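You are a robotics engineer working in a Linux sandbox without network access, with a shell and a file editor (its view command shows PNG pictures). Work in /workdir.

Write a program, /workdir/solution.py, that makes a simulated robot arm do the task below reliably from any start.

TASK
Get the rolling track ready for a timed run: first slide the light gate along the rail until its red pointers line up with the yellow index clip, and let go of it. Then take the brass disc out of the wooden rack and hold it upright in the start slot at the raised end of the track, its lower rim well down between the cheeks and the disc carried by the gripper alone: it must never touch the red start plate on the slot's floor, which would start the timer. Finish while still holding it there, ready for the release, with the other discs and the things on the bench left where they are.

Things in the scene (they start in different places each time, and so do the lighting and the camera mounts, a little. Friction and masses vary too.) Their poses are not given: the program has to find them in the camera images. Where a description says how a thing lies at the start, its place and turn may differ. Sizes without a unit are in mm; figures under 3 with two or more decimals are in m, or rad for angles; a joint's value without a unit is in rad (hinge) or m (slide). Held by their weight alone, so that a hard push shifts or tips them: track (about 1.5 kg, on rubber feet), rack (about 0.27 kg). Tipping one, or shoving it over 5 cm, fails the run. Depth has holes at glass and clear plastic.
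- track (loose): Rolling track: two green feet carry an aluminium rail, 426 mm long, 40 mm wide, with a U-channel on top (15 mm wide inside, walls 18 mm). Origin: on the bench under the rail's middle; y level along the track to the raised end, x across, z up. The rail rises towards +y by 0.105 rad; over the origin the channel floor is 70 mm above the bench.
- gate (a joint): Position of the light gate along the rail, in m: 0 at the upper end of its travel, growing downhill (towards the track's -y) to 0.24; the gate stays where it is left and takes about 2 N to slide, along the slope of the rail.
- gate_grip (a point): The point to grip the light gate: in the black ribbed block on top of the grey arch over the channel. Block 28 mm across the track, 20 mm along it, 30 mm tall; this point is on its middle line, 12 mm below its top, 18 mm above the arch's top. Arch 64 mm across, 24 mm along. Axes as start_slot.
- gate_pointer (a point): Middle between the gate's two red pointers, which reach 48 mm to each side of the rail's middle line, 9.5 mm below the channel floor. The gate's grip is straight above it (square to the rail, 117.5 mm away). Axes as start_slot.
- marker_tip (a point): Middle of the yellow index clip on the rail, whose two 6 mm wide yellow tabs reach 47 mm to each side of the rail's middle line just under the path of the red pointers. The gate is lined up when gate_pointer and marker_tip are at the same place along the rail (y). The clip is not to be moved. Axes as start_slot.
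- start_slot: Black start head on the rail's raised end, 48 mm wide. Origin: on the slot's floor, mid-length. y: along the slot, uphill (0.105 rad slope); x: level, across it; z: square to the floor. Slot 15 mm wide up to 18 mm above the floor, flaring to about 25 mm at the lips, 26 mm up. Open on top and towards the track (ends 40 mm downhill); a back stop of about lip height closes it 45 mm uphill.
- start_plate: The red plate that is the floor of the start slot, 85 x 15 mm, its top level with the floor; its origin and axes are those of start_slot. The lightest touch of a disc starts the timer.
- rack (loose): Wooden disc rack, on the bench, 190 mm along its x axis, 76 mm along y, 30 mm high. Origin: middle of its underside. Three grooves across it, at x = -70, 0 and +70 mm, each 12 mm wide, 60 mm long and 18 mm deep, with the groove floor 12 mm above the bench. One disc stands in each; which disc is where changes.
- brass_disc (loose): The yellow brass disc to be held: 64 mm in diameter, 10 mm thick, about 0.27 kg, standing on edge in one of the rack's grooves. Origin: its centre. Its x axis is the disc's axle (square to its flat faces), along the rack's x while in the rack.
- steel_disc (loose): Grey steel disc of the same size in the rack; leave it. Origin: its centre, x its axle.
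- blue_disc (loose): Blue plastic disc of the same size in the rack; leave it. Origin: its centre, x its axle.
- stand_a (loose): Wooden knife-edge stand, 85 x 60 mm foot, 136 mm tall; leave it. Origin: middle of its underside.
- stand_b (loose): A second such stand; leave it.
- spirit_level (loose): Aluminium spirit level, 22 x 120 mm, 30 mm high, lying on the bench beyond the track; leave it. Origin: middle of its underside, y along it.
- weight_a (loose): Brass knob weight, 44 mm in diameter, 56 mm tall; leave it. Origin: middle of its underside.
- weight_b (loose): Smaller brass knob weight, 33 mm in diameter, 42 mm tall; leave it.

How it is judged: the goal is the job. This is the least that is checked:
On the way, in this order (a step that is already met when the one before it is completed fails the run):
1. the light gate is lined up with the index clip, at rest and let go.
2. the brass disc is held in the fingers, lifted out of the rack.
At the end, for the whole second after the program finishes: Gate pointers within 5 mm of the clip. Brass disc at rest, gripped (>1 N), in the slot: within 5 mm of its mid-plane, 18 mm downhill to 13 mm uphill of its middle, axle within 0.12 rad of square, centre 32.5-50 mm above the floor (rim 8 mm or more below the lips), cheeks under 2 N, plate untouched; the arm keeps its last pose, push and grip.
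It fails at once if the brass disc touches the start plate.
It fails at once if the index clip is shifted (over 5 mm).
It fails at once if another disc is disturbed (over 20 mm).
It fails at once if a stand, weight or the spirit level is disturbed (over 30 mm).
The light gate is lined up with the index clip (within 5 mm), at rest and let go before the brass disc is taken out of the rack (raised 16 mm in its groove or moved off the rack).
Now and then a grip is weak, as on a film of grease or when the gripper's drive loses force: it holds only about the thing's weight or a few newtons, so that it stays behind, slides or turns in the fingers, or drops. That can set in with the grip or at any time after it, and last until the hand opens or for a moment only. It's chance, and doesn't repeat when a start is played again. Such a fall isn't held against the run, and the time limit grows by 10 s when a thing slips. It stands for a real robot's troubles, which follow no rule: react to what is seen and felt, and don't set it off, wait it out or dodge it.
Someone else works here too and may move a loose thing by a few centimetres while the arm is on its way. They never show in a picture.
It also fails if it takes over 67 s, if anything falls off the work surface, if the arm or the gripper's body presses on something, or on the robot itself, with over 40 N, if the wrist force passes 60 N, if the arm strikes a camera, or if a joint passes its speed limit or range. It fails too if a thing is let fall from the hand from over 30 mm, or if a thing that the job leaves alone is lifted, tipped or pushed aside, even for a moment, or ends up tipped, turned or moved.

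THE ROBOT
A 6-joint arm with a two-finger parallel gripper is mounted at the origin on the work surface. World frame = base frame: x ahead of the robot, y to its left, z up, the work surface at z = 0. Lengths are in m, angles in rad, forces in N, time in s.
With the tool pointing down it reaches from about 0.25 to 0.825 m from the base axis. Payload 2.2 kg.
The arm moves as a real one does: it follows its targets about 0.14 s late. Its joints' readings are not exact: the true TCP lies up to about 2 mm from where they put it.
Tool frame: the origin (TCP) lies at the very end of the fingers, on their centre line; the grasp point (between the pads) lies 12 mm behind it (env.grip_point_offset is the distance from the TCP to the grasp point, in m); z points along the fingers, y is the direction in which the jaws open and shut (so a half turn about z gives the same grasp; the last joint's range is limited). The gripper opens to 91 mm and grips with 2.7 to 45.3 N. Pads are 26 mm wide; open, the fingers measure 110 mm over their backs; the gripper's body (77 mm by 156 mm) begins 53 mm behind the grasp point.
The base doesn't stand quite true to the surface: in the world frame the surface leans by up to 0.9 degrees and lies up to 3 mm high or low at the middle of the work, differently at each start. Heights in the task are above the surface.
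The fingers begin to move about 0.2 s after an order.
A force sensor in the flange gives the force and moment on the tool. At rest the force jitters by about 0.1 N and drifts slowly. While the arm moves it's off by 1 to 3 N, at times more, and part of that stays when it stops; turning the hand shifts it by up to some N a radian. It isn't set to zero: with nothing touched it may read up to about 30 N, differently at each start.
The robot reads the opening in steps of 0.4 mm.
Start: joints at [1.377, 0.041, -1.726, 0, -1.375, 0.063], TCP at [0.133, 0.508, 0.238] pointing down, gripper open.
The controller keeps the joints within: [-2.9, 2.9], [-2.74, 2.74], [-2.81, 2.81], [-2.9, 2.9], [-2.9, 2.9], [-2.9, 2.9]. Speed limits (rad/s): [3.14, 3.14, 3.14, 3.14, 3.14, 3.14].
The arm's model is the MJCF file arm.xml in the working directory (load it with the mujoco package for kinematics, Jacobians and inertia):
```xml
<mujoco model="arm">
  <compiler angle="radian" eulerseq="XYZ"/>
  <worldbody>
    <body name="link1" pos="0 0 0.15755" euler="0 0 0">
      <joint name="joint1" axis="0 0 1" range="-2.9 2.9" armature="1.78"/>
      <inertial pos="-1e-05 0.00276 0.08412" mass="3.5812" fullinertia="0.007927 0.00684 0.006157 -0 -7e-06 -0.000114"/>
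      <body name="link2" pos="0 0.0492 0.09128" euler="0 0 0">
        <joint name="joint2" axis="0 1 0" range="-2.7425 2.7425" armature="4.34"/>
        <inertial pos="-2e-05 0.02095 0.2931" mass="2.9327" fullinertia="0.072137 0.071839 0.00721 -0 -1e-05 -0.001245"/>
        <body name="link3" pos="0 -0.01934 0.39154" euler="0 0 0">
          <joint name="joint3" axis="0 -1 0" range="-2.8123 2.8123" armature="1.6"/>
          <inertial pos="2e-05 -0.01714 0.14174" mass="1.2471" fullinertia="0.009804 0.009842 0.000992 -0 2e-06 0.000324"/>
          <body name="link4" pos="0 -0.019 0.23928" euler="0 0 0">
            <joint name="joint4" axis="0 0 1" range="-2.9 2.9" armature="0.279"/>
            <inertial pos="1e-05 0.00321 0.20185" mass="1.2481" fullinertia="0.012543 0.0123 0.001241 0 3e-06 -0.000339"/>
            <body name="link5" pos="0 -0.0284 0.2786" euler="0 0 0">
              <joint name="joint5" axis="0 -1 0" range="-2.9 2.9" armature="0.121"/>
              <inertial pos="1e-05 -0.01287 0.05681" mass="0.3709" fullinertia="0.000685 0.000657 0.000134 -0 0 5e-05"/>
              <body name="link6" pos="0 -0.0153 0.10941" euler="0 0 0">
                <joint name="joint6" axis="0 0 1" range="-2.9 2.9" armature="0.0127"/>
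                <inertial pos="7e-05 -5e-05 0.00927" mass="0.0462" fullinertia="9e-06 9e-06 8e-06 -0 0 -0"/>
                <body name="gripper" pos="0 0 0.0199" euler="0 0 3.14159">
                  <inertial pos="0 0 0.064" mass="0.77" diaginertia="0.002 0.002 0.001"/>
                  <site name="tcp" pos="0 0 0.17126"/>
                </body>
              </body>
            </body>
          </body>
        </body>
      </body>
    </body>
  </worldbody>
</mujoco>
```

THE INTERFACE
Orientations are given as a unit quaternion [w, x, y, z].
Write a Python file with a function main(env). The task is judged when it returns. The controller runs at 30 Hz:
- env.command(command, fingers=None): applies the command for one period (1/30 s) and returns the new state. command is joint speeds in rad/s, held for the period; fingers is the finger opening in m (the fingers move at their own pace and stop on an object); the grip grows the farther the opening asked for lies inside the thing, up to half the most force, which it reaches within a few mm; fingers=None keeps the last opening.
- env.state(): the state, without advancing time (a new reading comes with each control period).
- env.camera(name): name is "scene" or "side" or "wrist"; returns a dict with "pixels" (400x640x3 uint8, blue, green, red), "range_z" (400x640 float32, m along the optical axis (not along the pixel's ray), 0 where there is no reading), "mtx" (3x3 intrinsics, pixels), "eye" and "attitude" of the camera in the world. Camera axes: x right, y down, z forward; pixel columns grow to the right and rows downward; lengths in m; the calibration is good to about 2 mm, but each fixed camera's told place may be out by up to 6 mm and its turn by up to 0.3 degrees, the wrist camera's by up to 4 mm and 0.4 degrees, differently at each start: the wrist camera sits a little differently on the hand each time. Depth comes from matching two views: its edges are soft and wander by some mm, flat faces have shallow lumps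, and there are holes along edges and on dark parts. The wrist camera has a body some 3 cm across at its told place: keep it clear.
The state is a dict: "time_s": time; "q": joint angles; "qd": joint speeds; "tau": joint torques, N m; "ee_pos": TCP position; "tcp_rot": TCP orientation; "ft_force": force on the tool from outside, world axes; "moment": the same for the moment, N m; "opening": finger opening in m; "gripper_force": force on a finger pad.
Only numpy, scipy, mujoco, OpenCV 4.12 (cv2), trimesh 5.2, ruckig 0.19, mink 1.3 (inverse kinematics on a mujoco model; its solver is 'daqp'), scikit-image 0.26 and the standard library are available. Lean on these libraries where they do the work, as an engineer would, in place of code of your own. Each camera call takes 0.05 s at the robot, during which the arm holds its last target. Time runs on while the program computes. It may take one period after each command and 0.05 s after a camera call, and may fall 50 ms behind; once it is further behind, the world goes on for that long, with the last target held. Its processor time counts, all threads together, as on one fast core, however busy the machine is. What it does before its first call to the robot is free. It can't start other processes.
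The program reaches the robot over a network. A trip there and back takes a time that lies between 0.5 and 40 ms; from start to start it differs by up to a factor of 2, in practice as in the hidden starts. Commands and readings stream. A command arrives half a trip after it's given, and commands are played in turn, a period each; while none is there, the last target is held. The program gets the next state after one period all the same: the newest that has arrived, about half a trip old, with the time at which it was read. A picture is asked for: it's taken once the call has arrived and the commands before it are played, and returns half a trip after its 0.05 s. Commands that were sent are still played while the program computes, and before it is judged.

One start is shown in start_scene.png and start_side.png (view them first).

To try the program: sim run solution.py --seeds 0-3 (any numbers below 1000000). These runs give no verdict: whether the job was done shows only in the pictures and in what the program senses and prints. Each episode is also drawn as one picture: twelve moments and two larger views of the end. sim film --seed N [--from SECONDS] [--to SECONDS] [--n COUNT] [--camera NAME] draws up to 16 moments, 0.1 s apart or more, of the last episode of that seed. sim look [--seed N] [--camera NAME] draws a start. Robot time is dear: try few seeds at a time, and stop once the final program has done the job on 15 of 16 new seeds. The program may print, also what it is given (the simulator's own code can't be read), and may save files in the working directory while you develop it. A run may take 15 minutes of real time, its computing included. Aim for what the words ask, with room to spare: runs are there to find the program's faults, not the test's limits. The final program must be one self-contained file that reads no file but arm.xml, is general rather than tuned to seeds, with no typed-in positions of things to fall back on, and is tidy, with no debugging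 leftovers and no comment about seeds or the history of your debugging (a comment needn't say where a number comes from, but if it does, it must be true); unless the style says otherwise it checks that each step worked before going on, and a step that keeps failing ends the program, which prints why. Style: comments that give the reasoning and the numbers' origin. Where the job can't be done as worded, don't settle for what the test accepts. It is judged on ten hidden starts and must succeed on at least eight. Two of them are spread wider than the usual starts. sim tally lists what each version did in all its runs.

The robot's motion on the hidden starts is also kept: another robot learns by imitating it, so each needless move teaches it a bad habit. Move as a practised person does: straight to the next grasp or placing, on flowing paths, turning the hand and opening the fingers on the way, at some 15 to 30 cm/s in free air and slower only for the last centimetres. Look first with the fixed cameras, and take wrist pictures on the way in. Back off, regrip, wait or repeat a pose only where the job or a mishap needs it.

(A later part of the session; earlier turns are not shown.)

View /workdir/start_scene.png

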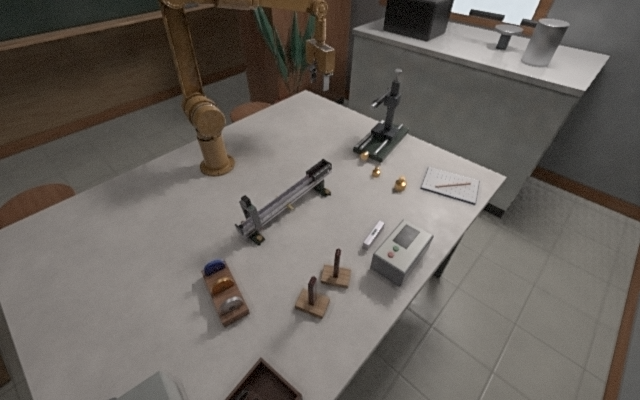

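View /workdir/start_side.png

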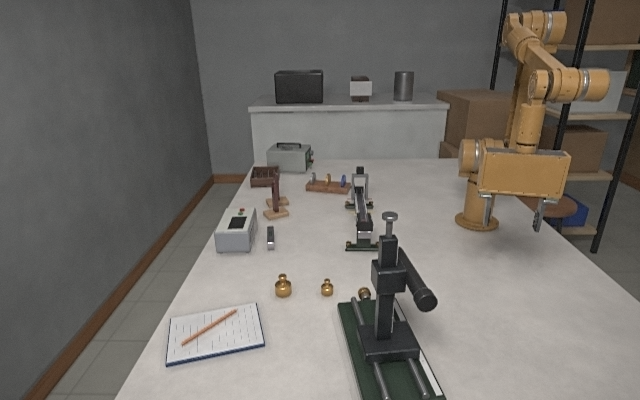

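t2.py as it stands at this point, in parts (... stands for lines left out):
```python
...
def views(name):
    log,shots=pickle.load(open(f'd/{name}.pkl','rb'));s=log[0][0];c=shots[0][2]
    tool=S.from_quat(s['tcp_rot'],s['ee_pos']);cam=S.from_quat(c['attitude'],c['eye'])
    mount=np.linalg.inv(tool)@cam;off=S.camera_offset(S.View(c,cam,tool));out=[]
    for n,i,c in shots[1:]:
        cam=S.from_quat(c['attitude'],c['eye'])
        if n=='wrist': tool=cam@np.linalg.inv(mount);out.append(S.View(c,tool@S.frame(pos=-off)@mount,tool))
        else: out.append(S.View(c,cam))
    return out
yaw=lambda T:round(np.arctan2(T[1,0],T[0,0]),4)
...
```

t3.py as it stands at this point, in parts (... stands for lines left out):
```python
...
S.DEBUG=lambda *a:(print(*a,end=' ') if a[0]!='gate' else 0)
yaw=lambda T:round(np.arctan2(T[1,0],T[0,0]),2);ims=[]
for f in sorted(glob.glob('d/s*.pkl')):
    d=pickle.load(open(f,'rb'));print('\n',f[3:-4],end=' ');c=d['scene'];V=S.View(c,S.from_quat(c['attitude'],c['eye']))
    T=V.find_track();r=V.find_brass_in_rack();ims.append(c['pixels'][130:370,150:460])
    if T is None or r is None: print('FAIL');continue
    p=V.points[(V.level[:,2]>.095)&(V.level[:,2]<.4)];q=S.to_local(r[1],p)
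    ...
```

```bash
cd /workdir; cp solution.py d/old1.py; python - <<'E'
s=open('solution.py').read()
head=s[:s.index('# ---------------------------------------------------------------- pictures')]
head=head.replace("from collections import deque\n","from collections import deque\nfrom contextlib import contextmanager\n")
head=head.replace("import numpy as np\n","import numpy as np\nfrom scipy import ndimage\n")
head=head.replace('''def unit(v):''','''def shifted(T, offset):
    return frame(pos=offset) @ T


def backed(T, distance):
    """Tool frame T drawn back along the fingers."""
    return T @ frame(pos=(0, 0, -distance))


def hand_frame(pos, jaws, up):
    """The tool frame at pos that opens along `jaws` and points as nearly against `up` as it can."""
    x = unit(np.cross(up, jaws))
    return frame(np.c_[x, jaws, np.cross(x, jaws)], pos)


def unit(v):''')
head=head.replace('''def turn_z(angle):
    return Rotation.from_rotvec([0, 0, angle]).as_matrix()''','''def turn(axis, angle):
    return Rotation.from_rotvec(angle * np.asarray(axis)).as_matrix()''')
head=head.replace("frame(Rotation.from_rotvec([SLOPE, 0, 0]).as_matrix(), (0, 0, 0.070))\n        @ frame(pos=(0, 0.155, 0)))","frame(turn(X, SLOPE), (0, 0, 0.070)) @ frame(pos=(0, 0.155, 0))").replace("SLOT = (frame(turn","SLOT = frame(turn")
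head=head.replace("DISC_R, DISC_HALF = 0.032, 0.005","X, Y, Z = np.eye(3)\nDISC_R, DISC_HALF = 0.032, 0.005")
head=head.replace("XYZ, XYZ_YAW = (0, 1, 2), (0, 1, 2, 5)","# Which of a shape's own axes a fit may move: 0 to 2 are shifts, 3 to 5 are turns.\nSHIFTS, SHIFTS_AND_YAW, ALL_BUT_SPIN = (0, 1, 2), (0, 1, 2, 5), (0, 1, 2, 4, 5)")
head=head.replace('''RACK_BOX = np''','''RACK_BOX = np''').replace('''GATE_BOXES = np.array([(-32, 32, -12, 12, 0, 90), (-14, 14, -10, 10, 80, 120)]) / 1000
''','')
head=head.replace('''def best_shift(''','''def share_on(distance, points, T, tolerance):
    """The share of the points that lie on the surface of a shape at pose T."""
    return np.mean(np.abs(distance(to_local(T, points))) < tolerance)


def best_shift(''')
body='''# ---------------------------------------------------------------- pictures

class View:
    """One picture as coloured world points, with the bench's plane as this picture shows it."""
    CELL = 0.005
    CORNER, CELLS = np.array([-0.3, -0.9]), (280, 360)  # extent of the height map: the arm's reach

    def __init__(self, shot, camera, tool, on_wrist):
        self.camera, self.tool, self.on_wrist = camera, tool, on_wrist
        self.K, self.pixels, self.depth = shot["mtx"], shot["pixels"], shot["range_z"]
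        self.noise = 0.001 if on_wrist else 0.003  # measured scatter on flat faces, rounded up
        # Points on depth jumps float between two surfaces: drop those steeper than about 84 deg.
        box = np.ones((3, 3), np.uint8)
        jump = cv2.dilate(self.depth, box) - cv2.erode(np.where(self.depth > 0, self.depth, 9), box)
        v, u = np.nonzero((self.depth > 0) & (self.depth < 2.2) & (jump < 18 * self.depth / self.K[0, 0]))
        if on_wrist:  # close up a third will do; taken slantwise, so that no column is left out
            third = (u + v) % 3 == 0
            v, u = v[third], u[third]
        rays = np.c_[u, v, np.ones(len(u))] @ np.linalg.inv(self.K).T
        self.index = v, u
        self.points = to_world(camera, rays * self.depth[v, u, None])
        self.colours = self.pixels[v, u]
        self.bench = self.fit_bench()
        self.level = to_local(self.bench, self.points)
        height = self.level[:, 2]
        # The bench is near neutral grey, so it shows the colour of the light.
        self.white = np.median(self.colours[np.abs(height) < 0.003][::16], axis=0)
        x, y, z = to_local(tool, self.points).T
        margin = 4 * self.noise
        is_hand = (((z < -0.06) & (np.hypot(x, y) < 0.11))
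                   | ((z < margin) & (np.abs(x) < 0.013 + margin) & (np.abs(y) < 0.055 + margin)))
        self.scenery = (height < 0.21) & ~is_hand  # nothing of interest is taller than the gate
        self.standing = self.scenery & (height > 0.006)

    def fit_bench(self):
        p = self.points[::7]
        p = p[(np.abs(p[:, 2]) < 0.025) & (np.hypot(p[:, 0], p[:, 1]) < 0.95)]
        if len(p) < 200:
            raise Failed("the bench is not in the picture")
        A = np.c_[p[:, :2], np.ones(len(p))]
        plane = np.array([0, 0, np.median(p[:, 2])])
        for band in (0.01, 0.005, 0.003, 0.003):
            on = np.abs(A @ plane - p[:, 2]) < band
            plane = np.linalg.lstsq(A[on], p[on, 2], rcond=None)[0]
        z, x = unit(np.array([-plane[0], -plane[1], 1])), unit(np.array([1, 0, plane[0]]))
        return frame(np.c_[x, np.cross(z, x), z], (0, 0, plane[2]))

    def yellowness(self, which):
        """Green's share less blue's of the chosen points' colours, with the light's tint taken out."""
        blue, green, red = ((self.colours[which] + 4.0) / (self.white + 4.0)).T  # +4 calms dark noise
        return (green - blue) / (blue + green + red)

    def cells_of(self, level_points):
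        cells = np.floor((level_points[..., :2] - self.CORNER) / self.CELL).astype(int)
        return np.clip(cells, 0, np.array(self.CELLS) - 1)

    def search(self, expected, middle_height, prior):
        """Coarse pose of a thing: where the height map is most like the `expected` heights.

        With a prior only its surroundings are tried: 7 cm and 0.3 rad, for a thing someone moved."""
        p = self.level[self.scenery]
        heights = np.full(self.CELLS, -1, np.float32)
        np.maximum.at(heights, tuple(self.cells_of(p).T), p[:, 2].astype(np.float32))
        heights = np.where(heights > -1, heights, cv2.dilate(heights, np.ones((2, 2), np.uint8)))
        if prior is None:
            low, high = middle_height
            cells = np.argwhere((heights[::2, ::2] > low) & (heights[::2, ::2] < high)) * 2
            yaws = np.arange(-np.pi, np.pi, 0.06)
        else:
            T = np.linalg.inv(self.bench) @ prior
            cells = self.cells_of(T[:3, 3]) + np.mgrid[-14:15, -14:15].reshape(2, -1).T
            yaws = np.arctan2(T[1, 0], T[0, 0]) + 0.06 * np.arange(-5, 6)
        if len(cells) == 0:
            return None
        stride, wanted = np.array([self.CELLS[1], 1]), expected[:, 2].astype(np.float32)
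        costs = []
        for yaw in yaws:
            offsets = np.round((expected @ turn(Z, yaw).T)[:, :2] / self.CELL).astype(int)
            found = heights.take((cells @ stride)[:, None] + offsets @ stride, mode="clip")
            # A difference of 15 mm is a full miss; hidden cells say little either way.
            miss = np.minimum(np.abs(found - wanted) / 0.015, 1)
            costs.append(np.where(found > -1, miss, 0.45).mean(axis=1))
        i, j = np.unravel_index(np.argmin(costs), (len(yaws), len(cells)))
        return self.bench @ frame(turn(Z, yaws[i]), (*(self.CORNER + (cells[j] + 0.5) * self.CELL), 0))

    def near(self, distance, T, reach, count):
        p = thin(self.points[self.standing], 8 * count)
        return thin(p[distance(to_local(T, p)) < reach], count)

    def refine(self, distance, T):
        """Fit a thing standing on the bench; None unless the points near it lie on its surface."""
        points = self.near(distance, T, 0.012, 1500)
        if len(points) < 100:
            return None
        T = fit(distance, points, T, SHIFTS_AND_YAW, np.geomspace(0.006, self.noise, 9))
        share = share_on(distance, points, T, 2.5 * self.noise)
        if share < 0.85: DEBUG("refine", distance.__name__, len(points), share)
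        return T if share > 0.7 else None

    def find_track(self, prior):
        T = self.search(TRACK_HEIGHTS, (0.06, 0.1), prior)
        if T is None:
            return None
        points = self.near(track_distance, T, 0.03, 400)
        T = fit(track_distance, points, T, (0, 2, 5), (0.008, 0.006, 0.004, 0.003))
        # The rail looks alike all along, so its place lengthwise is found by trying shifts.
        uphill = SLOT[:3, 1]
        shift = best_shift(track_distance, to_local(T, points), uphill,
                           np.arange(-0.06, 0.061, 0.002), 2 * self.noise)
        return self.refine(track_distance, T @ frame(pos=shift * uphill))

    def find_gate(self, slot):
        """The gate's y in the slot's frame: that of its pointer, or failing that of its block."""
        p = to_local(slot, self.points[self.standing])
        p = p[(np.abs(p[:, 0]) < 0.025) & (p[:, 1] > -0.38) & (p[:, 1] < -0.04)
              & (p[:, 2] > 0.08) & (p[:, 2] < 0.13)]  # the arch's top is 90 mm up, the block's 120
        if len(p) < 10:
            return None
        top = p[p[:, 2] > 0.112]
        y = np.mean(np.percentile((top if len(top) >= 10 else p)[:, 1], (8, 92)))
        if not self.on_wrist:
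            return y
        # The pointer shows between the arch's side and its own tip, as red over green.
        pointer = self.find_mark(slot, (0, -1, 1), 0.016, (0.035, 0.046), (y - 0.008, y + 0.008), -0.0095, 0.003)
        DEBUG("block", y)
        return y if pointer is None else pointer

    def find_clip(self, slot):
        """The clip's y in the slot's frame; its tabs, green over blue, lie a measured 13 mm down."""
        return self.find_mark(slot, (-1, 1, 0), 0.05, (0.026, 0.045), (-0.35, -0.06), -0.013, 0.006)

    def find_mark(self, slot, colour, least, x_range, y_range, z, width):
        """The y of a thin coloured bar that sticks out from the rail's sides, or None.

        The bar is too thin for good depth, so the picture is resampled on the plane it lies in.
        Over most of its length it must stand out by `least` (about half of what the real marks
        do) from what is next to it. The round brass knobs on the feet, alike in colour, do not."""
        step, best = 0.0005, (least, None)
        ys = np.arange(y_range[0] - 2 * width, y_range[1] + 2 * width, step)
        n = round(width / step)
        flank, gap = np.full(n // 2, -1 / n), np.zeros(n // 4)
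        ridge = np.r_[flank, gap, np.full(n + 1, 1 / (n + 1)), gap, flank]
        for side in (-1, 1):
            x, y = np.meshgrid(side * np.linspace(*x_range, 10), ys, indexing="ij")
            p = to_local(self.camera, to_world(slot, np.stack([x, y, np.full_like(x, z)], axis=-1)))
            uv = ((p / p[..., 2:]) @ self.K.T)[..., :2].astype(np.float32)
            sample = cv2.remap(self.pixels, uv, None, cv2.INTER_LINEAR, borderMode=cv2.BORDER_REPLICATE)
            seen = cv2.remap(self.depth, uv, None, cv2.INTER_NEAREST, borderValue=0.01)
            score = cv2.filter2D((sample / self.white) @ colour, -1, ridge[None])
            score[(seen > 0) & (seen < p[..., 2] - 0.012)] = 0  # hidden, or outside the picture
            score = np.percentile(score, 35, axis=0) * ((ys >= y_range[0]) & (ys <= y_range[1]))
            peak = score.argmax()
            if score[peak] > best[0]:
                around = np.clip(score - score[peak] / 2, 0, None) * (np.abs(ys - ys[peak]) < width)
                best = (score[peak], np.average(ys, weights=around))
        DEBUG("mark", best[0])
        return best[1]

    def find_racked_disc(self, prior):
        """The poses of the rack and of the brass disc, the yellowest of the three in it, or None."""
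        rack = self.search(RACK_HEIGHTS, (0.025, 0.085), prior)
        rack = None if rack is None else self.refine(rack_distance, rack)
        if rack is None:
            return None
        p, yellowness = to_local(rack, self.points[self.standing]), self.yellowness(self.standing)
        # Only their upper halves count: lower down the metal ones mirror the wood.
        discs = [(p[:, 2] > DISC_IN_RACK) & (disc_distance(p - (x, 0, DISC_IN_RACK)) < 0.006) for x in GROOVES]
        tints = [np.median(yellowness[on]) if on.sum() >= 10 else -1 for on in discs]
        DEBUG("discs", np.round(tints, 3))
        brass = np.argmax(tints)
        if tints[brass] < (0.02 if min(tints) > -1 else 0.05):  # stricter if one of them is hidden
            return None
        disc = fit(disc_distance, thin(p[discs[brass]], 400), frame(pos=(GROOVES[brass], 0, DISC_IN_RACK)),
                   SHIFTS, np.geomspace(3 * self.noise, self.noise, 6))
        return rack, rack @ disc

    def find_loose_disc(self, candidates):
        """The pose of the brass disc, however it lies, among the candidate points; or None."""
        candidates = candidates & self.standing
        level = self.level[candidates][self.yellowness(candidates) > 0.02]
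        cells = tuple(self.cells_of(level).T)
        taken = np.zeros(self.CELLS, bool)
        taken[cells] = True
        blobs = ndimage.label(ndimage.binary_dilation(taken))[0][cells]
        best = (0.75, None)
        for blob in np.argsort(-np.bincount(blobs, minlength=1))[:4]:
            p = thin(level[blobs == blob], 500)
            if len(p) < 25:
                break
            middle = p.mean(axis=0)
            axes = np.linalg.svd(p - middle, full_matrices=False)[2]
            if not 0.045 < np.ptp(np.percentile(p @ axes[0], (1, 99))) < 0.08:  # not the disc's size
                continue
            # It lies or leans, showing a face, or it stands, showing perhaps no more than its rim.
            face = axes[2] * np.sign(axes[2] @ (to_local(self.bench, self.camera[:3, 3]) - middle))
            along = np.linalg.svd((p - middle) * (1, 1, 0), full_matrices=False)[2][0]
            starts = ((Z, middle - DISC_HALF * Z), (face, middle - DISC_HALF * face),
                      (np.cross(along, Z), np.r_[middle[:2], np.percentile(p[:, 2], 98) - DISC_R]))
            for axle, centre in starts:
                T = frame(Rotation.align_vectors([axle], [X])[0].as_matrix(), centre)
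                T = fit(disc_distance, p, T, ALL_BUT_SPIN, np.geomspace(0.008, self.noise, 8))
                share = np.mean([share_on(disc_distance, p, T, k * self.noise) for k in (1, 2, 3)])
                lowest = T[2, 3] - DISC_R * np.hypot(*T[:2, 0]) - DISC_HALF * abs(T[2, 0])
                DEBUG("loose", len(p), share, T[:3, 3], T[:3, 0], lowest)
                if share > best[0] and lowest > -3 * self.noise:
                    best = (share, self.bench @ T)
        return best[1]

    def find_held_disc(self, guess):
        """The disc's centre in the tool's frame, from the rim that shows between the fingers."""
        p = to_local(self.tool, self.points)
        between = ((p[:, 0] > -0.02) & (p[:, 0] < 0.06) & (np.abs(p[:, 1]) < 0.004)
                   & (np.abs(p[:, 2]) < 0.05) & (self.level[:, 2] > 0.034))  # above the rack's wood
        p = p[between][self.yellowness(between) > 0.02]
        if len(p) < 25:
            return None
        # Seen along its axle the rim is a circle.
        p, disc = p * (1, 0, 1), frame(turn(Z, np.pi / 2), guess)

        def rim_distance(q):
            return np.hypot(q[:, 1], q[:, 2]) - DISC_R
        slid = best_shift(rim_distance, to_local(disc, p), Z, np.arange(-0.02, 0.04, 0.002), 0.002)
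        disc = fit(rim_distance, p, disc @ frame(pos=slid * Z), (1, 2), np.geomspace(0.004, 0.001, 7))
        DEBUG("held", len(p), share_on(rim_distance, p, disc, 0.002), disc[:3, 3] * 1000)
        return disc[:3, 3] if share_on(rim_distance, p, disc, 0.002) * len(p) >= 25 else None

    def finger_offset(self):
        """How far from their true place the wrist camera sees the open fingers, in the tool's frame.

        Their pads lie symmetrically about y = 0, and the sides that face the camera at x = 13 mm."""
        p = to_local(self.tool, self.points)
        p = p[(p[:, 2] > -0.036) & (p[:, 2] < -0.008) & (np.abs(p[:, 0]) < 0.02) & (np.abs(p[:, 1]) < 0.065)]
        if len(p) < 50:
            raise Failed("the wrist camera does not see the fingers")
        x = np.percentile(p[:, 0], 92) - 0.013
        pads = p[np.abs(p[:, 0] - x) < 0.008, 1]
        return np.array([x, (np.median(pads[pads > 0]) + np.median(pads[pads < 0])) / 2, 0])


# ---------------------------------------------------------------- motion

class Bumped(Exception):
    """The hand has met something."""


class Slipped(Exception):
    """The disc has moved in the fingers or left them, or the grip has gone slack."""


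class Arm:
    """Moves the tool after a lead point that runs along straight lines at constant speed.

    Averaging the lead over the last half second rounds every corner and ramps every change of
    speed, so that moves flow into each other and a goal can be changed on the way.
    A pose is (x, y, z, yaw, roll, pitch), with all angles zero for fingers straight down."""
    FINGERS_DOWN = np.diag([1.0, -1.0, -1.0])
    SMOOTHING = np.hanning(17)[1:-1] / np.hanning(17).sum()
    SETTLE = 0.65  # s from the lead's arrival to the hand's: the averaging and the arm's 0.14 s lag

    def __init__(self, env):
        self.model = mujoco.MjModel.from_xml_path("arm.xml")
        self.data = mujoco.MjData(self.model)
        self.env, self.state = env, env.state()
        self.planned = self.sent = np.array(self.state["q"])
        self.take_up = np.zeros(6)  # see close_on
        self.fingers = None
        self.carrying = None        # width of the thing whose grip is being watched
        self.guard = None           # (force when untouched, change in it that counts as a touch)
        self.forces = deque([self.state["ft_force"]], maxlen=3)
        self.lead = self.pose_of(self.forward(self.planned))
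        self.trail = deque([self.lead] * len(self.SMOOTHING), maxlen=len(self.SMOOTHING))

    def forward(self, q):
        self.data.qpos[:] = q
        mujoco.mj_kinematics(self.model, self.data)
        return frame(self.data.site_xmat[0].reshape(3, 3), self.data.site_xpos[0])

    def inverse(self, T, q, iterations):
        """Damped Newton steps from q towards tool frame T, inside the joints' ranges."""
        J = np.zeros((6, 6))
        low, high = self.model.jnt_range.T
        for _ in range(iterations):
            now = self.forward(q)
            mujoco.mj_comPos(self.model, self.data)
            mujoco.mj_jacSite(self.model, self.data, J[:3], J[3:], 0)
            twist = Rotation.from_matrix(T[:3, :3] @ now[:3, :3].T).as_rotvec()
            step = J.T @ np.linalg.solve(J @ J.T + 1e-4 * np.eye(6), np.r_[T[:3, 3] - now[:3, 3], twist])
            q = np.clip(q + step / max(1, np.abs(step).max() / 0.3), low + 0.03, high - 0.03)
        return q

    def effort(self, frames):
        """The joints' travel through a series of tool frames; inf if one is out of easy reach."""
        q, pose, travel = self.planned, self.lead, 0
        for T in frames:
            start, end = q, self.pose_of(T)
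            for share in (0.25, 0.5, 0.75, 1, 1):
                q = self.inverse(self.frame_of(pose + share * (end - pose)), q, 3)
            # 2.65 rad leaves the joints room for a thing that has been moved, and under
            # 0.3 rad of bend the wrist's outer joints would have to whirl.
            if not np.allclose(self.forward(q), T, atol=0.002) or np.abs(q).max() > 2.65 or q[4] > -0.3:
                return np.inf
            pose, travel = end, travel + np.abs(q - start).sum()
        return travel

    def pose_of(self, T):
        """The pose for a tool frame, with the yaw that keeps the last joint within a half turn."""
        yaw, roll, pitch = Rotation.from_matrix(T[:3, :3] @ self.FINGERS_DOWN).as_euler("ZXY")
        bearing = np.arctan2(T[1, 3], T[0, 3])
        return np.r_[T[:3, 3], bearing + (yaw - bearing + np.pi) % (2 * np.pi) - np.pi, roll, pitch]

    def frame_of(self, pose):
        return frame(Rotation.from_euler("ZXY", pose[3:]).as_matrix() @ self.FINGERS_DOWN, pose[:3])

    @property
    def tool(self):
        return from_quat(self.state["tcp_rot"], self.state["ee_pos"])

    @property
    def goal(self):
        return self.frame_of(self.lead)

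    def grips(self, width):
        return abs(self.state["opening"] - width) < 0.003

    def tick(self):
        """One control period; breaks the move off if the guard or the grip's watch says so."""
        self.trail.append(self.lead)
        planned = self.inverse(self.frame_of(self.SMOOTHING @ np.array(self.trail)), self.planned, 2)
        # The take-up fades once the joints run: 0.08 rad is about the first 2 cm.
        self.take_up = self.take_up * np.exp(-np.linalg.norm(planned - self.planned) / 0.08)
        speed = (planned + self.take_up - self.sent) / DT
        speed /= max(1, np.abs(speed).max() / 2.4)  # rad/s; a margin under the joints' 3.14
        self.planned, self.sent = planned, self.sent + speed * DT
        self.state = self.env.command(speed, self.fingers)
        self.forces.append(self.state["ft_force"])
        if self.guard and np.linalg.norm(np.mean(self.forces, axis=0) - self.guard[0]) > self.guard[1]:
            self.halt()
            raise Bumped
        # A sound grip reads 22 N.
        if self.carrying and not (self.grips(self.carrying) and self.state["gripper_force"] > 10):
            raise Slipped

    def go(self, T, speed):
        """Run the lead to tool frame T. The hand itself arrives SETTLE later."""
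        start, change = self.lead, self.pose_of(T) - self.lead
        duration = max(np.linalg.norm(change[:3]) / speed, np.linalg.norm(change[3:]) / TURN_RATE)
        for share in np.linspace(0, 1, max(1, round(duration / DT)) + 1)[1:]:
            self.lead = start + share * change
            self.tick()

    def hold(self, seconds):
        for _ in range(round(seconds / DT)):
            self.tick()

    def halt(self):
        """Drop the rest of the move and go no further than where the hand is now."""
        self.lead = self.pose_of(self.tool)
        self.trail.extend([self.lead] * len(self.SMOOTHING))

    @contextmanager
    def guarded(self, limit):
        """Within this, a change of `limit` in the force halts the arm and raises Bumped."""
        self.guard = (np.mean(self.forces, axis=0), limit)
        try:
            yield
        finally:
            self.guard = None

    def touch_down(self, T):
        """Creep down to where contact is expected at T, and stop on it or 6 mm beyond."""
        self.go(shifted(T, 0.006 * Z), SLOW)
        self.hold(0.4)
        try:
            with self.guarded(3.5):
                self.go(shifted(T, -0.006 * Z), 0.015)
                self.hold(self.SETTLE)
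        except Bumped:
            pass

    def close_on(self, width, squeeze, then):
        """Close the fingers to `squeeze` inside a thing's width; tells whether they hold it.

        A joint that reverses sticks for up to 10 mrad, which throws the fingers some 4 mm
        sideways as a move starts. Leaning the joints 4 mrad towards the coming move, the world
        direction `then`, while the fingers close brings that down to about 1 mm (both measured)."""
        self.fingers = width - squeeze
        here = self.inverse(self.goal, self.planned, 3)
        lean = 0.004 * np.tanh((self.inverse(shifted(self.goal, 0.02 * then), here, 3) - here) / 0.003)
        for period in range(round(1.6 / DT)):
            self.take_up = lean * min(1, period / 6)
            self.tick()
            if self.grips(width) and self.state["gripper_force"] > min(12, 15000 * squeeze):
                return True
        return self.grips(width)

    def open_to(self, opening):
        """Open the fingers and wait until they have parted; they finish as the arm gets going."""
        self.carrying, self.fingers = None, opening
        parted = min(self.state["opening"] + 0.001, opening - 0.001)
        for _ in range(round(1.0 / DT)):
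            self.tick()
            if self.state["opening"] > parted:
                return


# ---------------------------------------------------------------- the job

class Job:
    GATE_WIDTH = 0.020
    GATE_OPENING, DISC_OPENING, WIDE_OPEN = 0.048, 0.040, 0.091  # about 14 mm of room on each side
    # The fingertips reach 6 mm past the disc's centre: that puts its weight well between the
    # pads and leaves the tips 8 mm above the rack, and later 8 mm or more above the slot's lips.
    DISC_IN_HAND = np.array([0, 0, -0.006])
    # The middle of the allowed stretch; the rim is then 8.5 mm above the plate, 17.5 below the lips.
    DISC_IN_SLOT = np.array([0, -0.0025, 0.0405])
    # Heights of the fingertips. At the first the disc clears the 136 mm stands and the hand's
    # body clears the gate; at the second the fingers clear the gate too.
    CARRY_HEIGHT, SAFE_HEIGHT = 0.18, 0.24

    def __init__(self, env):
        self.env, self.arm = env, Arm(env)
        # The wrist camera's told place is up to 4 mm out, more than the disc's play in the slot.
        # It sees the fingers, whose place is known, and that gives the correction.
        shot, tool = env.camera("wrist"), self.arm.tool
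        told = from_quat(shot["attitude"], shot["eye"])
        self.told_mount = np.linalg.inv(tool) @ told
        self.mount = shifted(self.told_mount, -View(shot, told, tool, True).finger_offset())
        self.first_depth = {}                       # per fixed camera, to tell later what is new
        self.track = self.rack = self.disc = None   # poses in the world
        self.gate = self.clip = None                # y in the slot's frame
        self.groove = None                          # x of the brass disc's groove in the rack
        self.held = None                            # the disc's centre in the tool's frame
        self.sides = None                           # which way round the hand is, at disc and slot

    @property
    def slot(self):
        return self.track @ SLOT

    @property
    def up(self):
        return self.track[:3, 2]

    def at_height(self, T, height):
        return shifted(T, self.up * (height - to_local(self.track, T[:3, 3])[2]))

    # ------------------------------------------------------------ looking

    def look(self, name="wrist"):
        shot = self.env.camera(name)
        told = from_quat(shot["attitude"], shot["eye"])
        DEBUG("\\nlook", name, round(self.arm.state["time_s"], 2))
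        if name != "wrist":
            self.first_depth.setdefault(name, shot["range_z"])
            return View(shot, told, self.arm.tool, False)
        tool = told @ np.linalg.inv(self.told_mount)  # where the hand was at the very moment
        return View(shot, tool @ self.mount, tool, True)

    def survey(self):
        """First fix on the track, the gate, the rack and the brass disc, from the fixed cameras."""
        for name in ("scene", "side"):
            view = self.look(name)
            if self.gate is None:
                self.see_gate(view)
            if self.disc is None:
                self.see_rack(view)
        if self.gate is None:
            raise Failed("the fixed cameras do not show the track with its gate")
        if self.disc is None:
            raise Failed("the fixed cameras do not show the rack with the brass disc")

    def see_track(self, view):
        track = view.find_track(self.track)
        if track is not None:
            self.track = track
            DEBUG("slot", self.slot[:3, 3], np.arctan2(track[1, 0], track[0, 0]))
        return track is not None

    def see_gate(self, view):
        gate = view.find_gate(self.slot) if self.see_track(view) else None
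        if gate is None:
            return False
        self.gate = gate
        # The clip stays put on the rail, and is best measured while the pointer is off its tab.
        if view.on_wrist and (self.clip is None or abs(gate - self.clip) > 0.025):
            clip = view.find_clip(self.slot)
            self.clip = self.clip if clip is None else clip
        DEBUG("gate/clip", self.gate, self.clip)
        return True

    def see_rack(self, view):
        found = view.find_racked_disc(self.rack)
        if found is not None:
            self.rack, self.disc = found
            self.groove = to_local(self.rack, self.disc[:3, 3])[0]
            DEBUG("disc", self.disc[:3, 3], np.arctan2(self.rack[1, 0], self.rack[0, 0]))
        return found is not None

    def see_held_disc(self, view):
        """Measure where the disc sits in the fingers; raises Slipped if it has moved or gone."""
        first = self.held is None
        expected = self.DISC_IN_HAND if first else self.held
        held = view.find_held_disc(expected)
        # The grip itself places it to about 4 mm; pictures of one grip agree to under 1 mm.
        if held is None or np.linalg.norm(held - expected) > (0.007 if first else 0.002):
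            raise Slipped
        if first:
            self.held = held

    def see_slot(self, view):
        self.see_held_disc(view)
        return self.see_track(view)

    # ------------------------------------------------------------ moving

    def come_in(self, target, see, far, close):
        """Come in along the fingers to `close` short of target(), which `see` updates on the way.

        The hand trails the lead by 0.4 s, so the first picture is taken while it still glides
        towards the point `far` out, and the second as it turns in there. At `close` it can still
        move sideways. Tells whether two pictures in a row have agreed on the target."""
        arm = self.arm
        arm.go(backed(target(), far), FAST)
        arm.hold(0.1)
        see(self.look())
        for _ in range(TRIES):
            aim = target()
            lead = to_local(aim, arm.lead[:3])
            if np.hypot(*lead[:2]) > 0.012:  # it has been moved: get over it before going down
                arm.go(backed(aim, max(close, -lead[2])), NEAR)
            arm.go(backed(aim, close), NEAR)
            arm.hold(0.1)
            if see(self.look()) and np.linalg.norm(target()[:3, 3] - aim[:3, 3]) < 0.006:
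                arm.go(backed(target(), close - 0.003), NEAR)
                return True
        return False

    def finish(self, T):
        """The last centimetres after come_in."""
        self.arm.go(backed(T, 0.015), (NEAR + SLOW) / 2)
        self.arm.go(T, SLOW)
        self.arm.hold(0.15)

    def grip(self, T, width, squeeze, then):
        """Go the last centimetres to T and close the fingers; tells whether they hold the thing."""
        try:
            with self.arm.guarded(9):  # the sensor is off by up to 3 N while the arm moves
                self.finish(T)
                self.arm.fingers = width - squeeze  # they start 0.2 s later, as the hand arrives
                self.arm.hold(0.3)
        except Bumped:
            print("Touched something on the way in; backing off.")
            return False
        return self.arm.close_on(width, squeeze, then)

    def pass_gate(self, goal):
        """Swing wide of the gate if the straight way to goal leads over it."""
        start, end = self.arm.lead, self.arm.pose_of(goal)
        gate = to_world(self.slot, (0, self.gate, GATE_GRIP_Z))[:2]
        way = (end - start)[:2]
        share = (gate - start[:2]) @ way / max(way @ way, 1e-9)
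        if not 0 < share < 1:
            return
        across = unit(np.array([way[1], -way[0]]))
        across *= -np.sign(across @ gate)  # towards the robot, where the bench is clear
        via = start + share * (end - start)
        miss = (via[:2] - gate) @ across
        room = 0.11  # half the arch and half the disc, 66 mm, and a margin for the rounded corner
        if abs(miss) < room:
            via[:2] = gate + (room if miss > -0.05 else -room) * across
            self.arm.go(self.arm.frame_of(via), FAST)

    # ------------------------------------------------------------ step 1: the gate

    def gate_grip(self, side):
        """The tool frame that grips the gate's block, with the tips 9 mm above the arch.

        The jaws close along the rail, so a pad pushes the gate and the camera looks from the
        side at pointer and tab together."""
        slot = self.slot
        return hand_frame(to_world(slot, (0, self.gate, GATE_GRIP_Z - 0.009)), side * slot[:3, 1], slot[:3, 2])

    def line_up_gate(self):
        arm = self.arm
        side = min((1, -1), key=lambda s: arm.effort([self.gate_grip(s)]))
        for _ in range(TRIES):
            arm.fingers = self.GATE_OPENING
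            # The tips are level with the block's top 21 mm out.
            if self.come_in(lambda: self.gate_grip(side), self.see_gate, 0.07, 0.035) and self.clip is not None:
                # The grip grows by a measured 35 N per mm. 6 N is plenty, and lets the pads give
                # rather than press the track down where the arm strays from the rail's line.
                towards_clip = np.sign(self.clip - self.gate) * self.slot[:3, 1]
                if self.grip(self.gate_grip(side), self.GATE_WIDTH, 0.00015, towards_clip):
                    self.slide_gate()
            arm.open_to(self.GATE_OPENING)
            arm.go(backed(arm.goal, 0.06), NEAR)
            # Checked once more on the way up, now that the fingers have let go.
            if self.see_gate(self.look()) and self.clip is not None and abs(self.gate - self.clip) < 0.0025:
                return
            print("The gate is not at the clip yet; trying again.")
        raise Failed("the index clip cannot be seen" if self.clip is None
                     else "the gate cannot be brought to the index clip")

    def slide_gate(self):
        """Slide the gripped gate to the clip, and make up for what the pointer then still lacks."""
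        arm = self.arm
        gap = self.clip - to_local(self.slot, arm.lead[:3])[1]  # the gate is now centred in the jaws
        try:
            with arm.guarded(20):  # sliding takes 2 N, and the pads' friction adds up to 12
                for _ in range(3):
                    arm.go(shifted(arm.goal, gap * self.slot[:3, 1]), NEAR)
                    arm.hold(Arm.SETTLE - 0.05)
                    if not self.see_gate(self.look()):
                        return
                    gap = self.clip - self.gate
                    # A large gap means that the gate has stayed behind, which calls for a new grip.
                    if not 0.0015 < abs(gap) < 0.012:
                        return
        except Bumped:
            print("The gate resists; letting go.")

    # ------------------------------------------------------------ step 2: the disc

    def face_grip(self, side):
        """The tool frame that grips the standing disc by its faces, from above."""
        return hand_frame(self.disc[:3, 3], side * self.disc[:3, 0], self.up) @ frame(pos=-self.DISC_IN_HAND)

    def slot_hold(self, side):
        """The tool frame that holds the disc in the slot, as it now sits in the fingers."""
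        T = hand_frame(to_world(self.slot, self.DISC_IN_SLOT), side * self.slot[:3, 0], self.up)
        return T @ frame(pos=-(self.DISC_IN_HAND if self.held is None else self.held))

    def choose_sides(self):
        """A half turn gives the same grip: take those, at disc and slot, with the least turning."""
        self.sides = min(((1, 1), (1, -1), (-1, 1), (-1, -1)),
                         key=lambda s: self.arm.effort([self.face_grip(s[0]), self.slot_hold(s[1])]))

    def grip_standing_disc(self, see):
        arm = self.arm
        for _ in range(TRIES):
            arm.fingers = self.DISC_OPENING
            # The tips are level with the disc's top 38 mm out.
            if (self.come_in(lambda: self.face_grip(self.sides[0]), see, 0.115, 0.055)
                    and self.grip(self.face_grip(self.sides[0]), 2 * DISC_HALF, 0.01, self.up)):
                return
            arm.open_to(self.DISC_OPENING)
            arm.go(backed(arm.goal, 0.06), NEAR)
        raise Failed("the brass disc cannot be gripped")

    def grip_racked_disc(self):
        arm = self.arm
        self.choose_sides()
        # Keep level until the fingers are past the gate's block, then sink towards the rack.
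        step = arm.pose_of(self.face_grip(self.sides[0])) - arm.lead
        step *= min(1, 0.09 / np.hypot(*step[:2]))
        step[2] = 0
        arm.go(arm.frame_of(arm.lead + step), FAST)
        self.grip_standing_disc(self.see_rack)

    def lift_disc(self):
        """Straight up out of the groove, with a look at whether the disc comes along."""
        arm = self.arm
        self.held, arm.carrying = None, 2 * DISC_HALF
        arm.go(shifted(arm.goal, 0.015 * self.up), (NEAR + SLOW) / 2)
        arm.go(shifted(arm.goal, 0.06 * self.up), NEAR)
        self.see_held_disc(self.look())
        arm.go(self.at_height(arm.goal, self.CARRY_HEIGHT), FAST)

    # ------------------------------------------------------------ step 3: the slot

    def hold_in_slot(self):
        arm = self.arm

        def target():
            return self.slot_hold(self.sides[1])
        self.pass_gate(self.at_height(target(), self.CARRY_HEIGHT))
        for _ in range(TRIES):
            try:
                # The rim is level with the lips 18 mm out.
                if self.come_in(target, self.see_slot, 0.06, 0.03):
                    with arm.guarded(6):
                        self.finish(target())
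                        arm.hold(Arm.SETTLE - 0.15)
                        if self.trim():
                            return
            except Bumped:
                print("The disc touched the start head; backing off.")
            arm.go(backed(arm.goal, 0.04), NEAR)
        raise Failed("the disc cannot be lowered into the slot")

    def trim(self):
        """See disc and slot in one picture, and nudge the disc if it is off its mark."""
        arm = self.arm
        for _ in range(TRIES):
            view = self.look()
            if not self.see_slot(view):
                return False
            error = to_local(self.slot, to_world(view.tool, self.held)) - self.DISC_IN_SLOT
            DEBUG("error", error * 1000)
            # The disc has 2.5 mm of play to each side, 15 mm along the slot and 8 mm in height.
            if np.all(np.abs(error) < (0.0012, 0.006, 0.003)):
                return True
            arm.go(shifted(arm.goal, -self.slot[:3, :3] @ error), SLOW)
            arm.hold(Arm.SETTLE + 0.2)
        return False

    # ------------------------------------------------------------ after a slip

    def recover(self):
        """Get a fresh grip on the disc, whether it is still in the fingers or has fallen."""
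        arm = self.arm
        arm.carrying = None
        if np.hypot(*(arm.lead[:2] - self.disc[:2, 3])) < 0.015:
            arm.halt()  # still lifting: going on would only draw the fingers off the disc
        arm.hold(0.2)
        view = self.look()
        held = view.find_held_disc(self.DISC_IN_HAND) if arm.grips(2 * DISC_HALF) else None
        if held is not None and self.set_down(view, held) and self.regrip():
            return
        print("The disc has left the fingers; looking for it.")
        self.retrieve()

    def set_down(self, view, held):
        """Stand the slipping disc where it came from if still over that, else on the bench."""
        arm = self.arm
        print("The grip on the disc is weak; setting it down for a new one.")
        T = frame(arm.goal[:3, :3], self.disc[:3, 3]) @ frame(pos=-held)
        if np.hypot(*(arm.lead[:2] - self.disc[:2, 3])) > 0.03:
            self.disc = arm.tool @ frame(turn(Z, np.pi / 2), held)
            T = self.at_height(arm.goal, DISC_R + held[2])
            obstacles = self.obstacles([view, self.look("scene")])
            T = shifted(T, self.clear_spot([(T, self.DISC_OPENING)], to_world(T, held), obstacles))
            arm.go(self.at_height(arm.goal, self.CARRY_HEIGHT), NEAR)
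            self.pass_gate(self.at_height(T, self.CARRY_HEIGHT))
            arm.go(self.at_height(T, self.CARRY_HEIGHT - 0.02), NEAR)
            # It may have slid further on the way.
            held_now = self.look().find_held_disc(held) if arm.grips(2 * DISC_HALF) else None
            if held_now is None:
                return False
            T, held = T @ frame(pos=held - held_now), held_now
            arm.go(shifted(T, 0.02 * Z), NEAR)
        arm.touch_down(T)
        self.disc = arm.goal @ frame(turn(Z, np.pi / 2), held)
        return arm.grips(2 * DISC_HALF)

    def regrip(self):
        """Loosen the fingers, too little for the disc to topple, and take hold at the proper depth."""
        arm = self.arm
        arm.open_to(0.022)
        arm.hold(0.2)
        view = self.look()
        held = view.find_held_disc(self.DISC_IN_HAND)
        if held is None:
            return False
        self.disc = view.tool @ frame(turn(Z, np.pi / 2), held)
        arm.go(arm.goal @ frame(pos=held - self.DISC_IN_HAND), SLOW)
        arm.hold(0.4)
        return arm.close_on(2 * DISC_HALF, 0.01, self.up)

    def retrieve(self):
        """Find the fallen disc, stand it up if it lies flat, and grip it by its faces."""
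        arm = self.arm
        arm.open_to(self.DISC_OPENING)
        for _ in range(TRIES):
            upright = hand_frame(arm.lead[:3], unit(arm.goal[:3, 1] * (1, 1, 0)), Z)
            arm.go(self.at_height(upright, self.SAFE_HEIGHT), FAST)
            views = self.find_fallen_disc()
            if abs(self.disc[:3, 0] @ self.up) > 0.5 and not self.stand_up(self.obstacles(views)):
                continue
            self.choose_sides()
            arm.go(self.at_height(self.face_grip(self.sides[0]), self.SAFE_HEIGHT), FAST)
            if self.see_loose_disc(self.look()) and abs(self.disc[:3, 0] @ self.up) <= 0.5:
                self.grip_standing_disc(self.see_loose_disc)
                return
        raise Failed("the fallen disc cannot be stood up and gripped")

    def not_rack(self, view):
        """Which of a view's points belong neither to the rack nor to the two other discs."""
        p = to_local(self.rack, view.points)
        ours = (np.abs(p[:, 0] - self.groove) < 0.035) & (boxes_distance(p, RACK_BOX) > 0.005)
        return ours | (rack_distance(p) > 0.006)

    def see_loose_disc(self, view):
        """Update the fallen disc's pose from a close view, keeping its axle's sense."""
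        around = np.linalg.norm(view.points - self.disc[:3, 3], axis=1) < 0.09
        disc = view.find_loose_disc(around & self.not_rack(view))
        if disc is not None:
            self.disc = disc if disc[:3, 0] @ self.disc[:3, 0] > 0 else disc @ frame(turn(Z, np.pi))
        return disc is not None

    def find_fallen_disc(self):
        """Watch with the fixed cameras until the disc is seen at rest; returns their last views."""
        arm, last = self.arm, None
        for attempt in range(1, 17):
            arm.hold(0.35)
            views, found = [], None
            for name in ("scene", "side"):
                view = self.look(name)
                views.append(view)
                if found is None:
                    # It is something that was not there at the start, or it is back in its groove.
                    before = self.first_depth[name][view.index]
                    new = before - view.depth[view.index] > 0.006
                    home = np.linalg.norm(to_local(self.rack, view.points) - (self.groove, 0, DISC_IN_RACK), axis=1)
                    found = view.find_loose_disc((new | (home < 0.04)) & self.not_rack(view))
            if found is not None and last is not None and np.linalg.norm((found - last)[:3, 3]) < 0.006:
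                self.disc = found
                return views
            if found is None and attempt % 4 == 0:  # the arm may be hiding it: swing aside
                arm.go(frame(turn(Z, -0.4 * np.sign(arm.lead[1]))) @ arm.goal, FAST)
            last = found
        raise Failed("the fallen disc is nowhere to be seen at rest")

    def obstacles(self, views):
        """Points of everything that stands on the bench, but for the brass disc."""
        points = np.vstack([thin(v.points[v.standing & (v.level[:, 2] > 0.008)], 6000) for v in views])
        return points[disc_distance(to_local(self.disc, points)) > 0.015]

    def clearance(self, T, opening, obstacles):
        """The room round the hand at T and on its way in along the fingers."""
        inner, outer = opening / 2, opening / 2 + 0.01
        hand = np.array([(-0.013, 0.013, inner, outer, -0.2, 0), (-0.013, 0.013, -outer, -inner, -0.2, 0),
                         (-0.039, 0.039, -0.078, 0.078, -0.35, -0.064)])
        p = to_local(T, obstacles)
        p = p[np.hypot(p[:, 0], p[:, 1]) < 0.14]
        to_camera = np.linalg.norm(p - self.mount[:3, 3], axis=1) - 0.02
        room = np.sort(np.minimum(boxes_distance(p, hand), to_camera))
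        return room[2] if len(room) > 2 else np.inf  # a stray point or two is not a thing

    def clear_spot(self, hands, centre, obstacles):
        """The least level shift that gives room to a disc at `centre` and to each (frame, opening)."""
        obstacles = obstacles[np.linalg.norm((obstacles - centre)[:, :2], axis=1) < 0.45]
        for radius in np.arange(0, 0.3, 0.04):
            for angle in np.linspace(0, 2 * np.pi, 12 if radius else 1, endpoint=False):
                shift = self.track[:3, :3] @ turn(Z, angle) @ (radius * X)
                spot = (centre + shift)[:2]
                if (0.35 < np.hypot(*spot) < 0.65
                        and np.sum(np.linalg.norm(obstacles[:, :2] - spot, axis=1) < 0.075) < 3
                        and all(self.clearance(shifted(T, shift), gap, obstacles) > 0.025 for T, gap in hands)):
                    return shift
        raise Failed("there is no clear spot to stand the disc on")

    def rim_grip(self, heading):
        """The tool frame that grips the lying disc across its rim, jaws along `heading`.

        The hand leans 45 degrees, camera on top, so that a quarter turn the other way stands the
        disc up. The pads' lower corners reach to just above its underside, on its diameter."""
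        face = self.disc[:3, 0] * np.sign(self.disc[:3, 0] @ self.up)
        jaws = unit(heading - (heading @ face) * face)
        T = hand_frame(self.disc[:3, 3] - 0.004 * face, jaws, face)
        return T @ frame(turn(Y, -np.pi / 4)) @ frame(pos=0.013 * X)

    def stood_up(self, grip):
        """Where a rim grip goes, and the disc with it, when the disc is stood up on the spot."""
        in_hand = np.linalg.inv(grip) @ self.disc
        jaws = unit(grip[:3, 1] - (grip[:3, 1] @ self.up) * self.up)
        T = hand_frame(np.zeros(3), jaws, self.up) @ frame(turn(Y, np.pi / 4))
        T = shifted(T, self.at_height(self.disc, DISC_R)[:3, 3] - to_world(T, in_hand[:3, 3]))
        return T, T @ in_hand

    def stand_up(self, obstacles):
        """Stand the lying disc on its rim; tells whether it was set down as planned."""
        arm = self.arm
        print("The disc lies flat; standing it up.")

        def cost(heading):
            grip = self.rim_grip(heading)
            room = self.clearance(grip, self.WIDE_OPEN, obstacles)
            if room < 0.003:
                return np.inf
            return arm.effort([grip, self.stood_up(grip)[0]]) + 200 * max(0, 0.03 - room)
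        headings = [turn(Z, angle) @ X for angle in np.linspace(0, 2 * np.pi, 16, endpoint=False)]
        costs = [cost(heading) for heading in headings]
        DEBUG("costs", np.round(costs, 1))
        if np.isinf(min(costs)):
            raise Failed("the fallen disc lies where the hand cannot get at it")
        heading = headings[np.argmin(costs)]

        arm.fingers = self.WIDE_OPEN
        arm.go(self.at_height(backed(self.rim_grip(heading), 0.1), self.SAFE_HEIGHT), FAST)
        if not self.come_in(lambda: self.rim_grip(heading), self.see_loose_disc, 0.1, 0.06):
            return False
        grip = self.rim_grip(heading)
        arm.go(shifted(grip, 0.015 * Z), NEAR)
        arm.touch_down(grip)
        arm.go(shifted(arm.goal, 0.001 * Z), SLOW)
        gripped = arm.close_on(2 * DISC_R, 0.01, self.up)
        if gripped:
            down, disc = self.stood_up(grip)
            from_above = hand_frame(disc[:3, 3], disc[:3, 0], self.up)
            shift = self.clear_spot([(down, self.WIDE_OPEN), (from_above, self.DISC_OPENING)], disc[:3, 3], obstacles)
            down, self.disc = shifted(down, shift), shifted(disc, shift)
            # Low if it stays on the spot; over everything if it has to be taken elsewhere.
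            height = self.SAFE_HEIGHT if shift.any() else 0.06
            arm.go(self.at_height(arm.goal, height), NEAR)
            arm.go(self.at_height(down, height), FAST)
            arm.go(shifted(down, 0.02 * Z), NEAR)
            gripped = arm.grips(2 * DISC_R)
            if gripped:
                arm.touch_down(down)
        arm.open_to(self.WIDE_OPEN)
        arm.hold(0.1)
        arm.go(backed(arm.goal, 0.07), NEAR)
        arm.go(self.at_height(arm.goal, 0.14), FAST)
        return gripped

    # ------------------------------------------------------------ all of it

    def run(self):
        self.survey()
        self.line_up_gate()
        take_disc = self.grip_racked_disc
        for _ in range(TRIES + 1):
            try:
                take_disc()
                self.lift_disc()
                self.hold_in_slot()
                return
            except Slipped:
                take_disc = self.recover
        raise Failed("the disc keeps slipping in the fingers")


def main(env):
    try:
        Job(env).run()
        print("Done: the gate is at the clip and the brass disc is held in the start slot.")
    except Failed as why:
        print(f"Stopped: {why}.")


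def DEBUG(*a):
    print(*[round(float(x), 4) if isinstance(x, float) else x for x in a], end=" | ")
'''
open('solution.py','w').write(head+body)
t=open('t2.py').read()
t=t.replace("S.camera_offset(S.View(c,cam,tool))","S.View(c,cam,tool,True).finger_offset()").replace("@mount,tool))","@mount,tool,True))").replace("S.View(c,cam))","S.View(c,cam,S.from_quat(log[max(i-1,0)][0]['tcp_rot'],log[max(i-1,0)][0]['ee_pos']),False))")
open('t2.py','w').write(t)
t=open('t3.py').read()
t=t.replace("c['eye']))","c['eye']),S.from_quat(d['s']['tcp_rot'],d['s']['ee_pos']),False)").replace("find_track()","find_track(None)").replace("find_brass_in_rack()","find_racked_disc(None)")
open('t3.py','w').write(t)
E
python t3.py; python -c "
from t2 import *
S.DEBUG=print
V=views('r53947');print(V[-1].find_held_disc(np.array([0,0,-.004])))
V=views('r37723')
for v in V[-4:]:v.find_held_disc(np.array([0,0,-.004]))"
```

```text

 23967 discs [ 0.075 -0.115  0.01 ] [0.5322 0.268 ] -0.11 -0.266 [ 0.4966 -0.205 ] 0.17 clear 0.238
 27235 discs [ 0.111  0.039 -0.21 ] [0.5301 0.065 ] -0.19 -0.291 [ 0.3778 -0.4109] 2.98 clear 0.161
 34803 discs [-0.191  0.026  0.115] [0.4636 0.2582] -0.13 -0.321 [ 0.5189 -0.2455] 2.96 clear 0.254
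 37196 discs [ 0.009 -0.19   0.11 ] [0.5006 0.0818] -0.18 -0.315 [ 0.4988 -0.2334] -2.85 clear 0.104
 38413 discs [ 0.084  0.023 -0.12 ] [0.5449 0.2461] -0.16 -0.296 [ 0.4272 -0.31  ] 2.77 clear 0.186
 38678 discs [ 0.003 -0.189  0.099] [0.5074 0.0984] -0.17 -0.295 [ 0.4319 -0.4036] -3.13 clear 0.245
 41842 discs [ 0.107  0.04  -0.193] [0.4893 0.1264] 0.0 -0.296 [ 0.46   -0.4692] 2.96 clear 0.064
 43492 discs [ 0.023  0.132 -0.164] [0.5847 0.1857] 0.01 -0.283 [ 0.4759 -0.4146] -0.67 clear 0.149
 44167 discs [-0.19   0.022  0.132] [0.5576 0.2406] -0.08 -0.273 [ 0.5675 -0.3688] -2.95 clear 0.174
 47586 discs [ 0.05  -0.155  0.109] [0.6663 0.0469] -0.07 -0.286 [ 0.5095 -0.2809] 0.12 clear 0.104
 48068 discs [-0.21   0.028  0.11 ] [0.6087 0.2041] -0.06 -0.316 [ 0.466  -0.3878] -0.69 clear 0.108
 48648 discs [-0.107  0.087  0.009] [0.6034 0.1739] -0.05 -0.26 [ 0.6137 -0.3314] -0.44 clear 0.082
 49685 discs [ 0.063 -0.097  0.004] [0.5498 0.1856] -0.15 -0.315 [ 0.5497 -0.4371] -0.15 clear 0.131
 50108 discs [ 0.031 -0.138  0.116] [0.5633 0.2013] 0.08 -0.322 [ 0.5919 -0.2716] -0.06 clear 0.051
 50242 discs [ 0.1   0.02 -0.15] [0.4813 0.1453] -0.17 -0.302 [ 0.5582 -0.1776] -2.94 clear 0.05
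 50360 discs [ 0.006 -0.099  0.059] [0.4723 0.0426] 0.15 -0.314 [ 0.6393 -0.2344] -2.9 clear 0.091
 53516 discs [ 0.113  0.032 -0.19 ] [0.6472 0.1437] 0.11 -0.31 [ 0.5471 -0.3472] 3.0 clear 0.142
 54686 discs [ 0.005 -0.175  0.133] [0.6202 0.0663] -0.06 -0.26 [ 0.4886 -0.4397] 2.84 clear 0.183
 55055 discs [ 0.06  -0.075  0.006] [0.6359 0.0905] 0.06 -0.264 [ 0.5486 -0.2407] -2.53 clear 0.064
 58256 discs [ 0.114 -0.155  0.054] [0.4583 0.0457] -0.18 -0.257 [ 0.4812 -0.3069] -3.12 clear 0.143
 60254 discs [-0.096  0.067  0.026] [0.5354 0.0848] -0.17 -0.299 [ 0.4852 -0.2781] 2.68 clear 0.148
 63819 discs [ 0.107  0.025 -0.163] [0.6233 0.1873] -0.05 -0.275 [ 0.6394 -0.297 ] 0.33 clear 0.14
 70018 discs [ 0.022  0.121 -0.187] [0.5332 0.1514] -0.1 -0.307 [ 0.5926 -0.2028] 3.03 clear 0.099
 73807 discs [-0.004 -0.089  0.061] [0.5542 0.198 ] 0.12 -0.264 [ 0.4893 -0.3473] 3.04 clear 0.242held 621 0.998389694041868 [-0.269   0.     -3.3029]
[-0.0003  0.     -0.0033]
held 644 0.9953416149068323 [ 0.3283 -0.     -3.5077]
held 636 0.9968553459119497 [ 0.3125 -0.     -3.4758]
held 634 0.9968454258675079 [ 0.2425 -0.     -3.5072]
held 646 0.9969040247678018 [ 0.3628 -0.     -3.4786]
```

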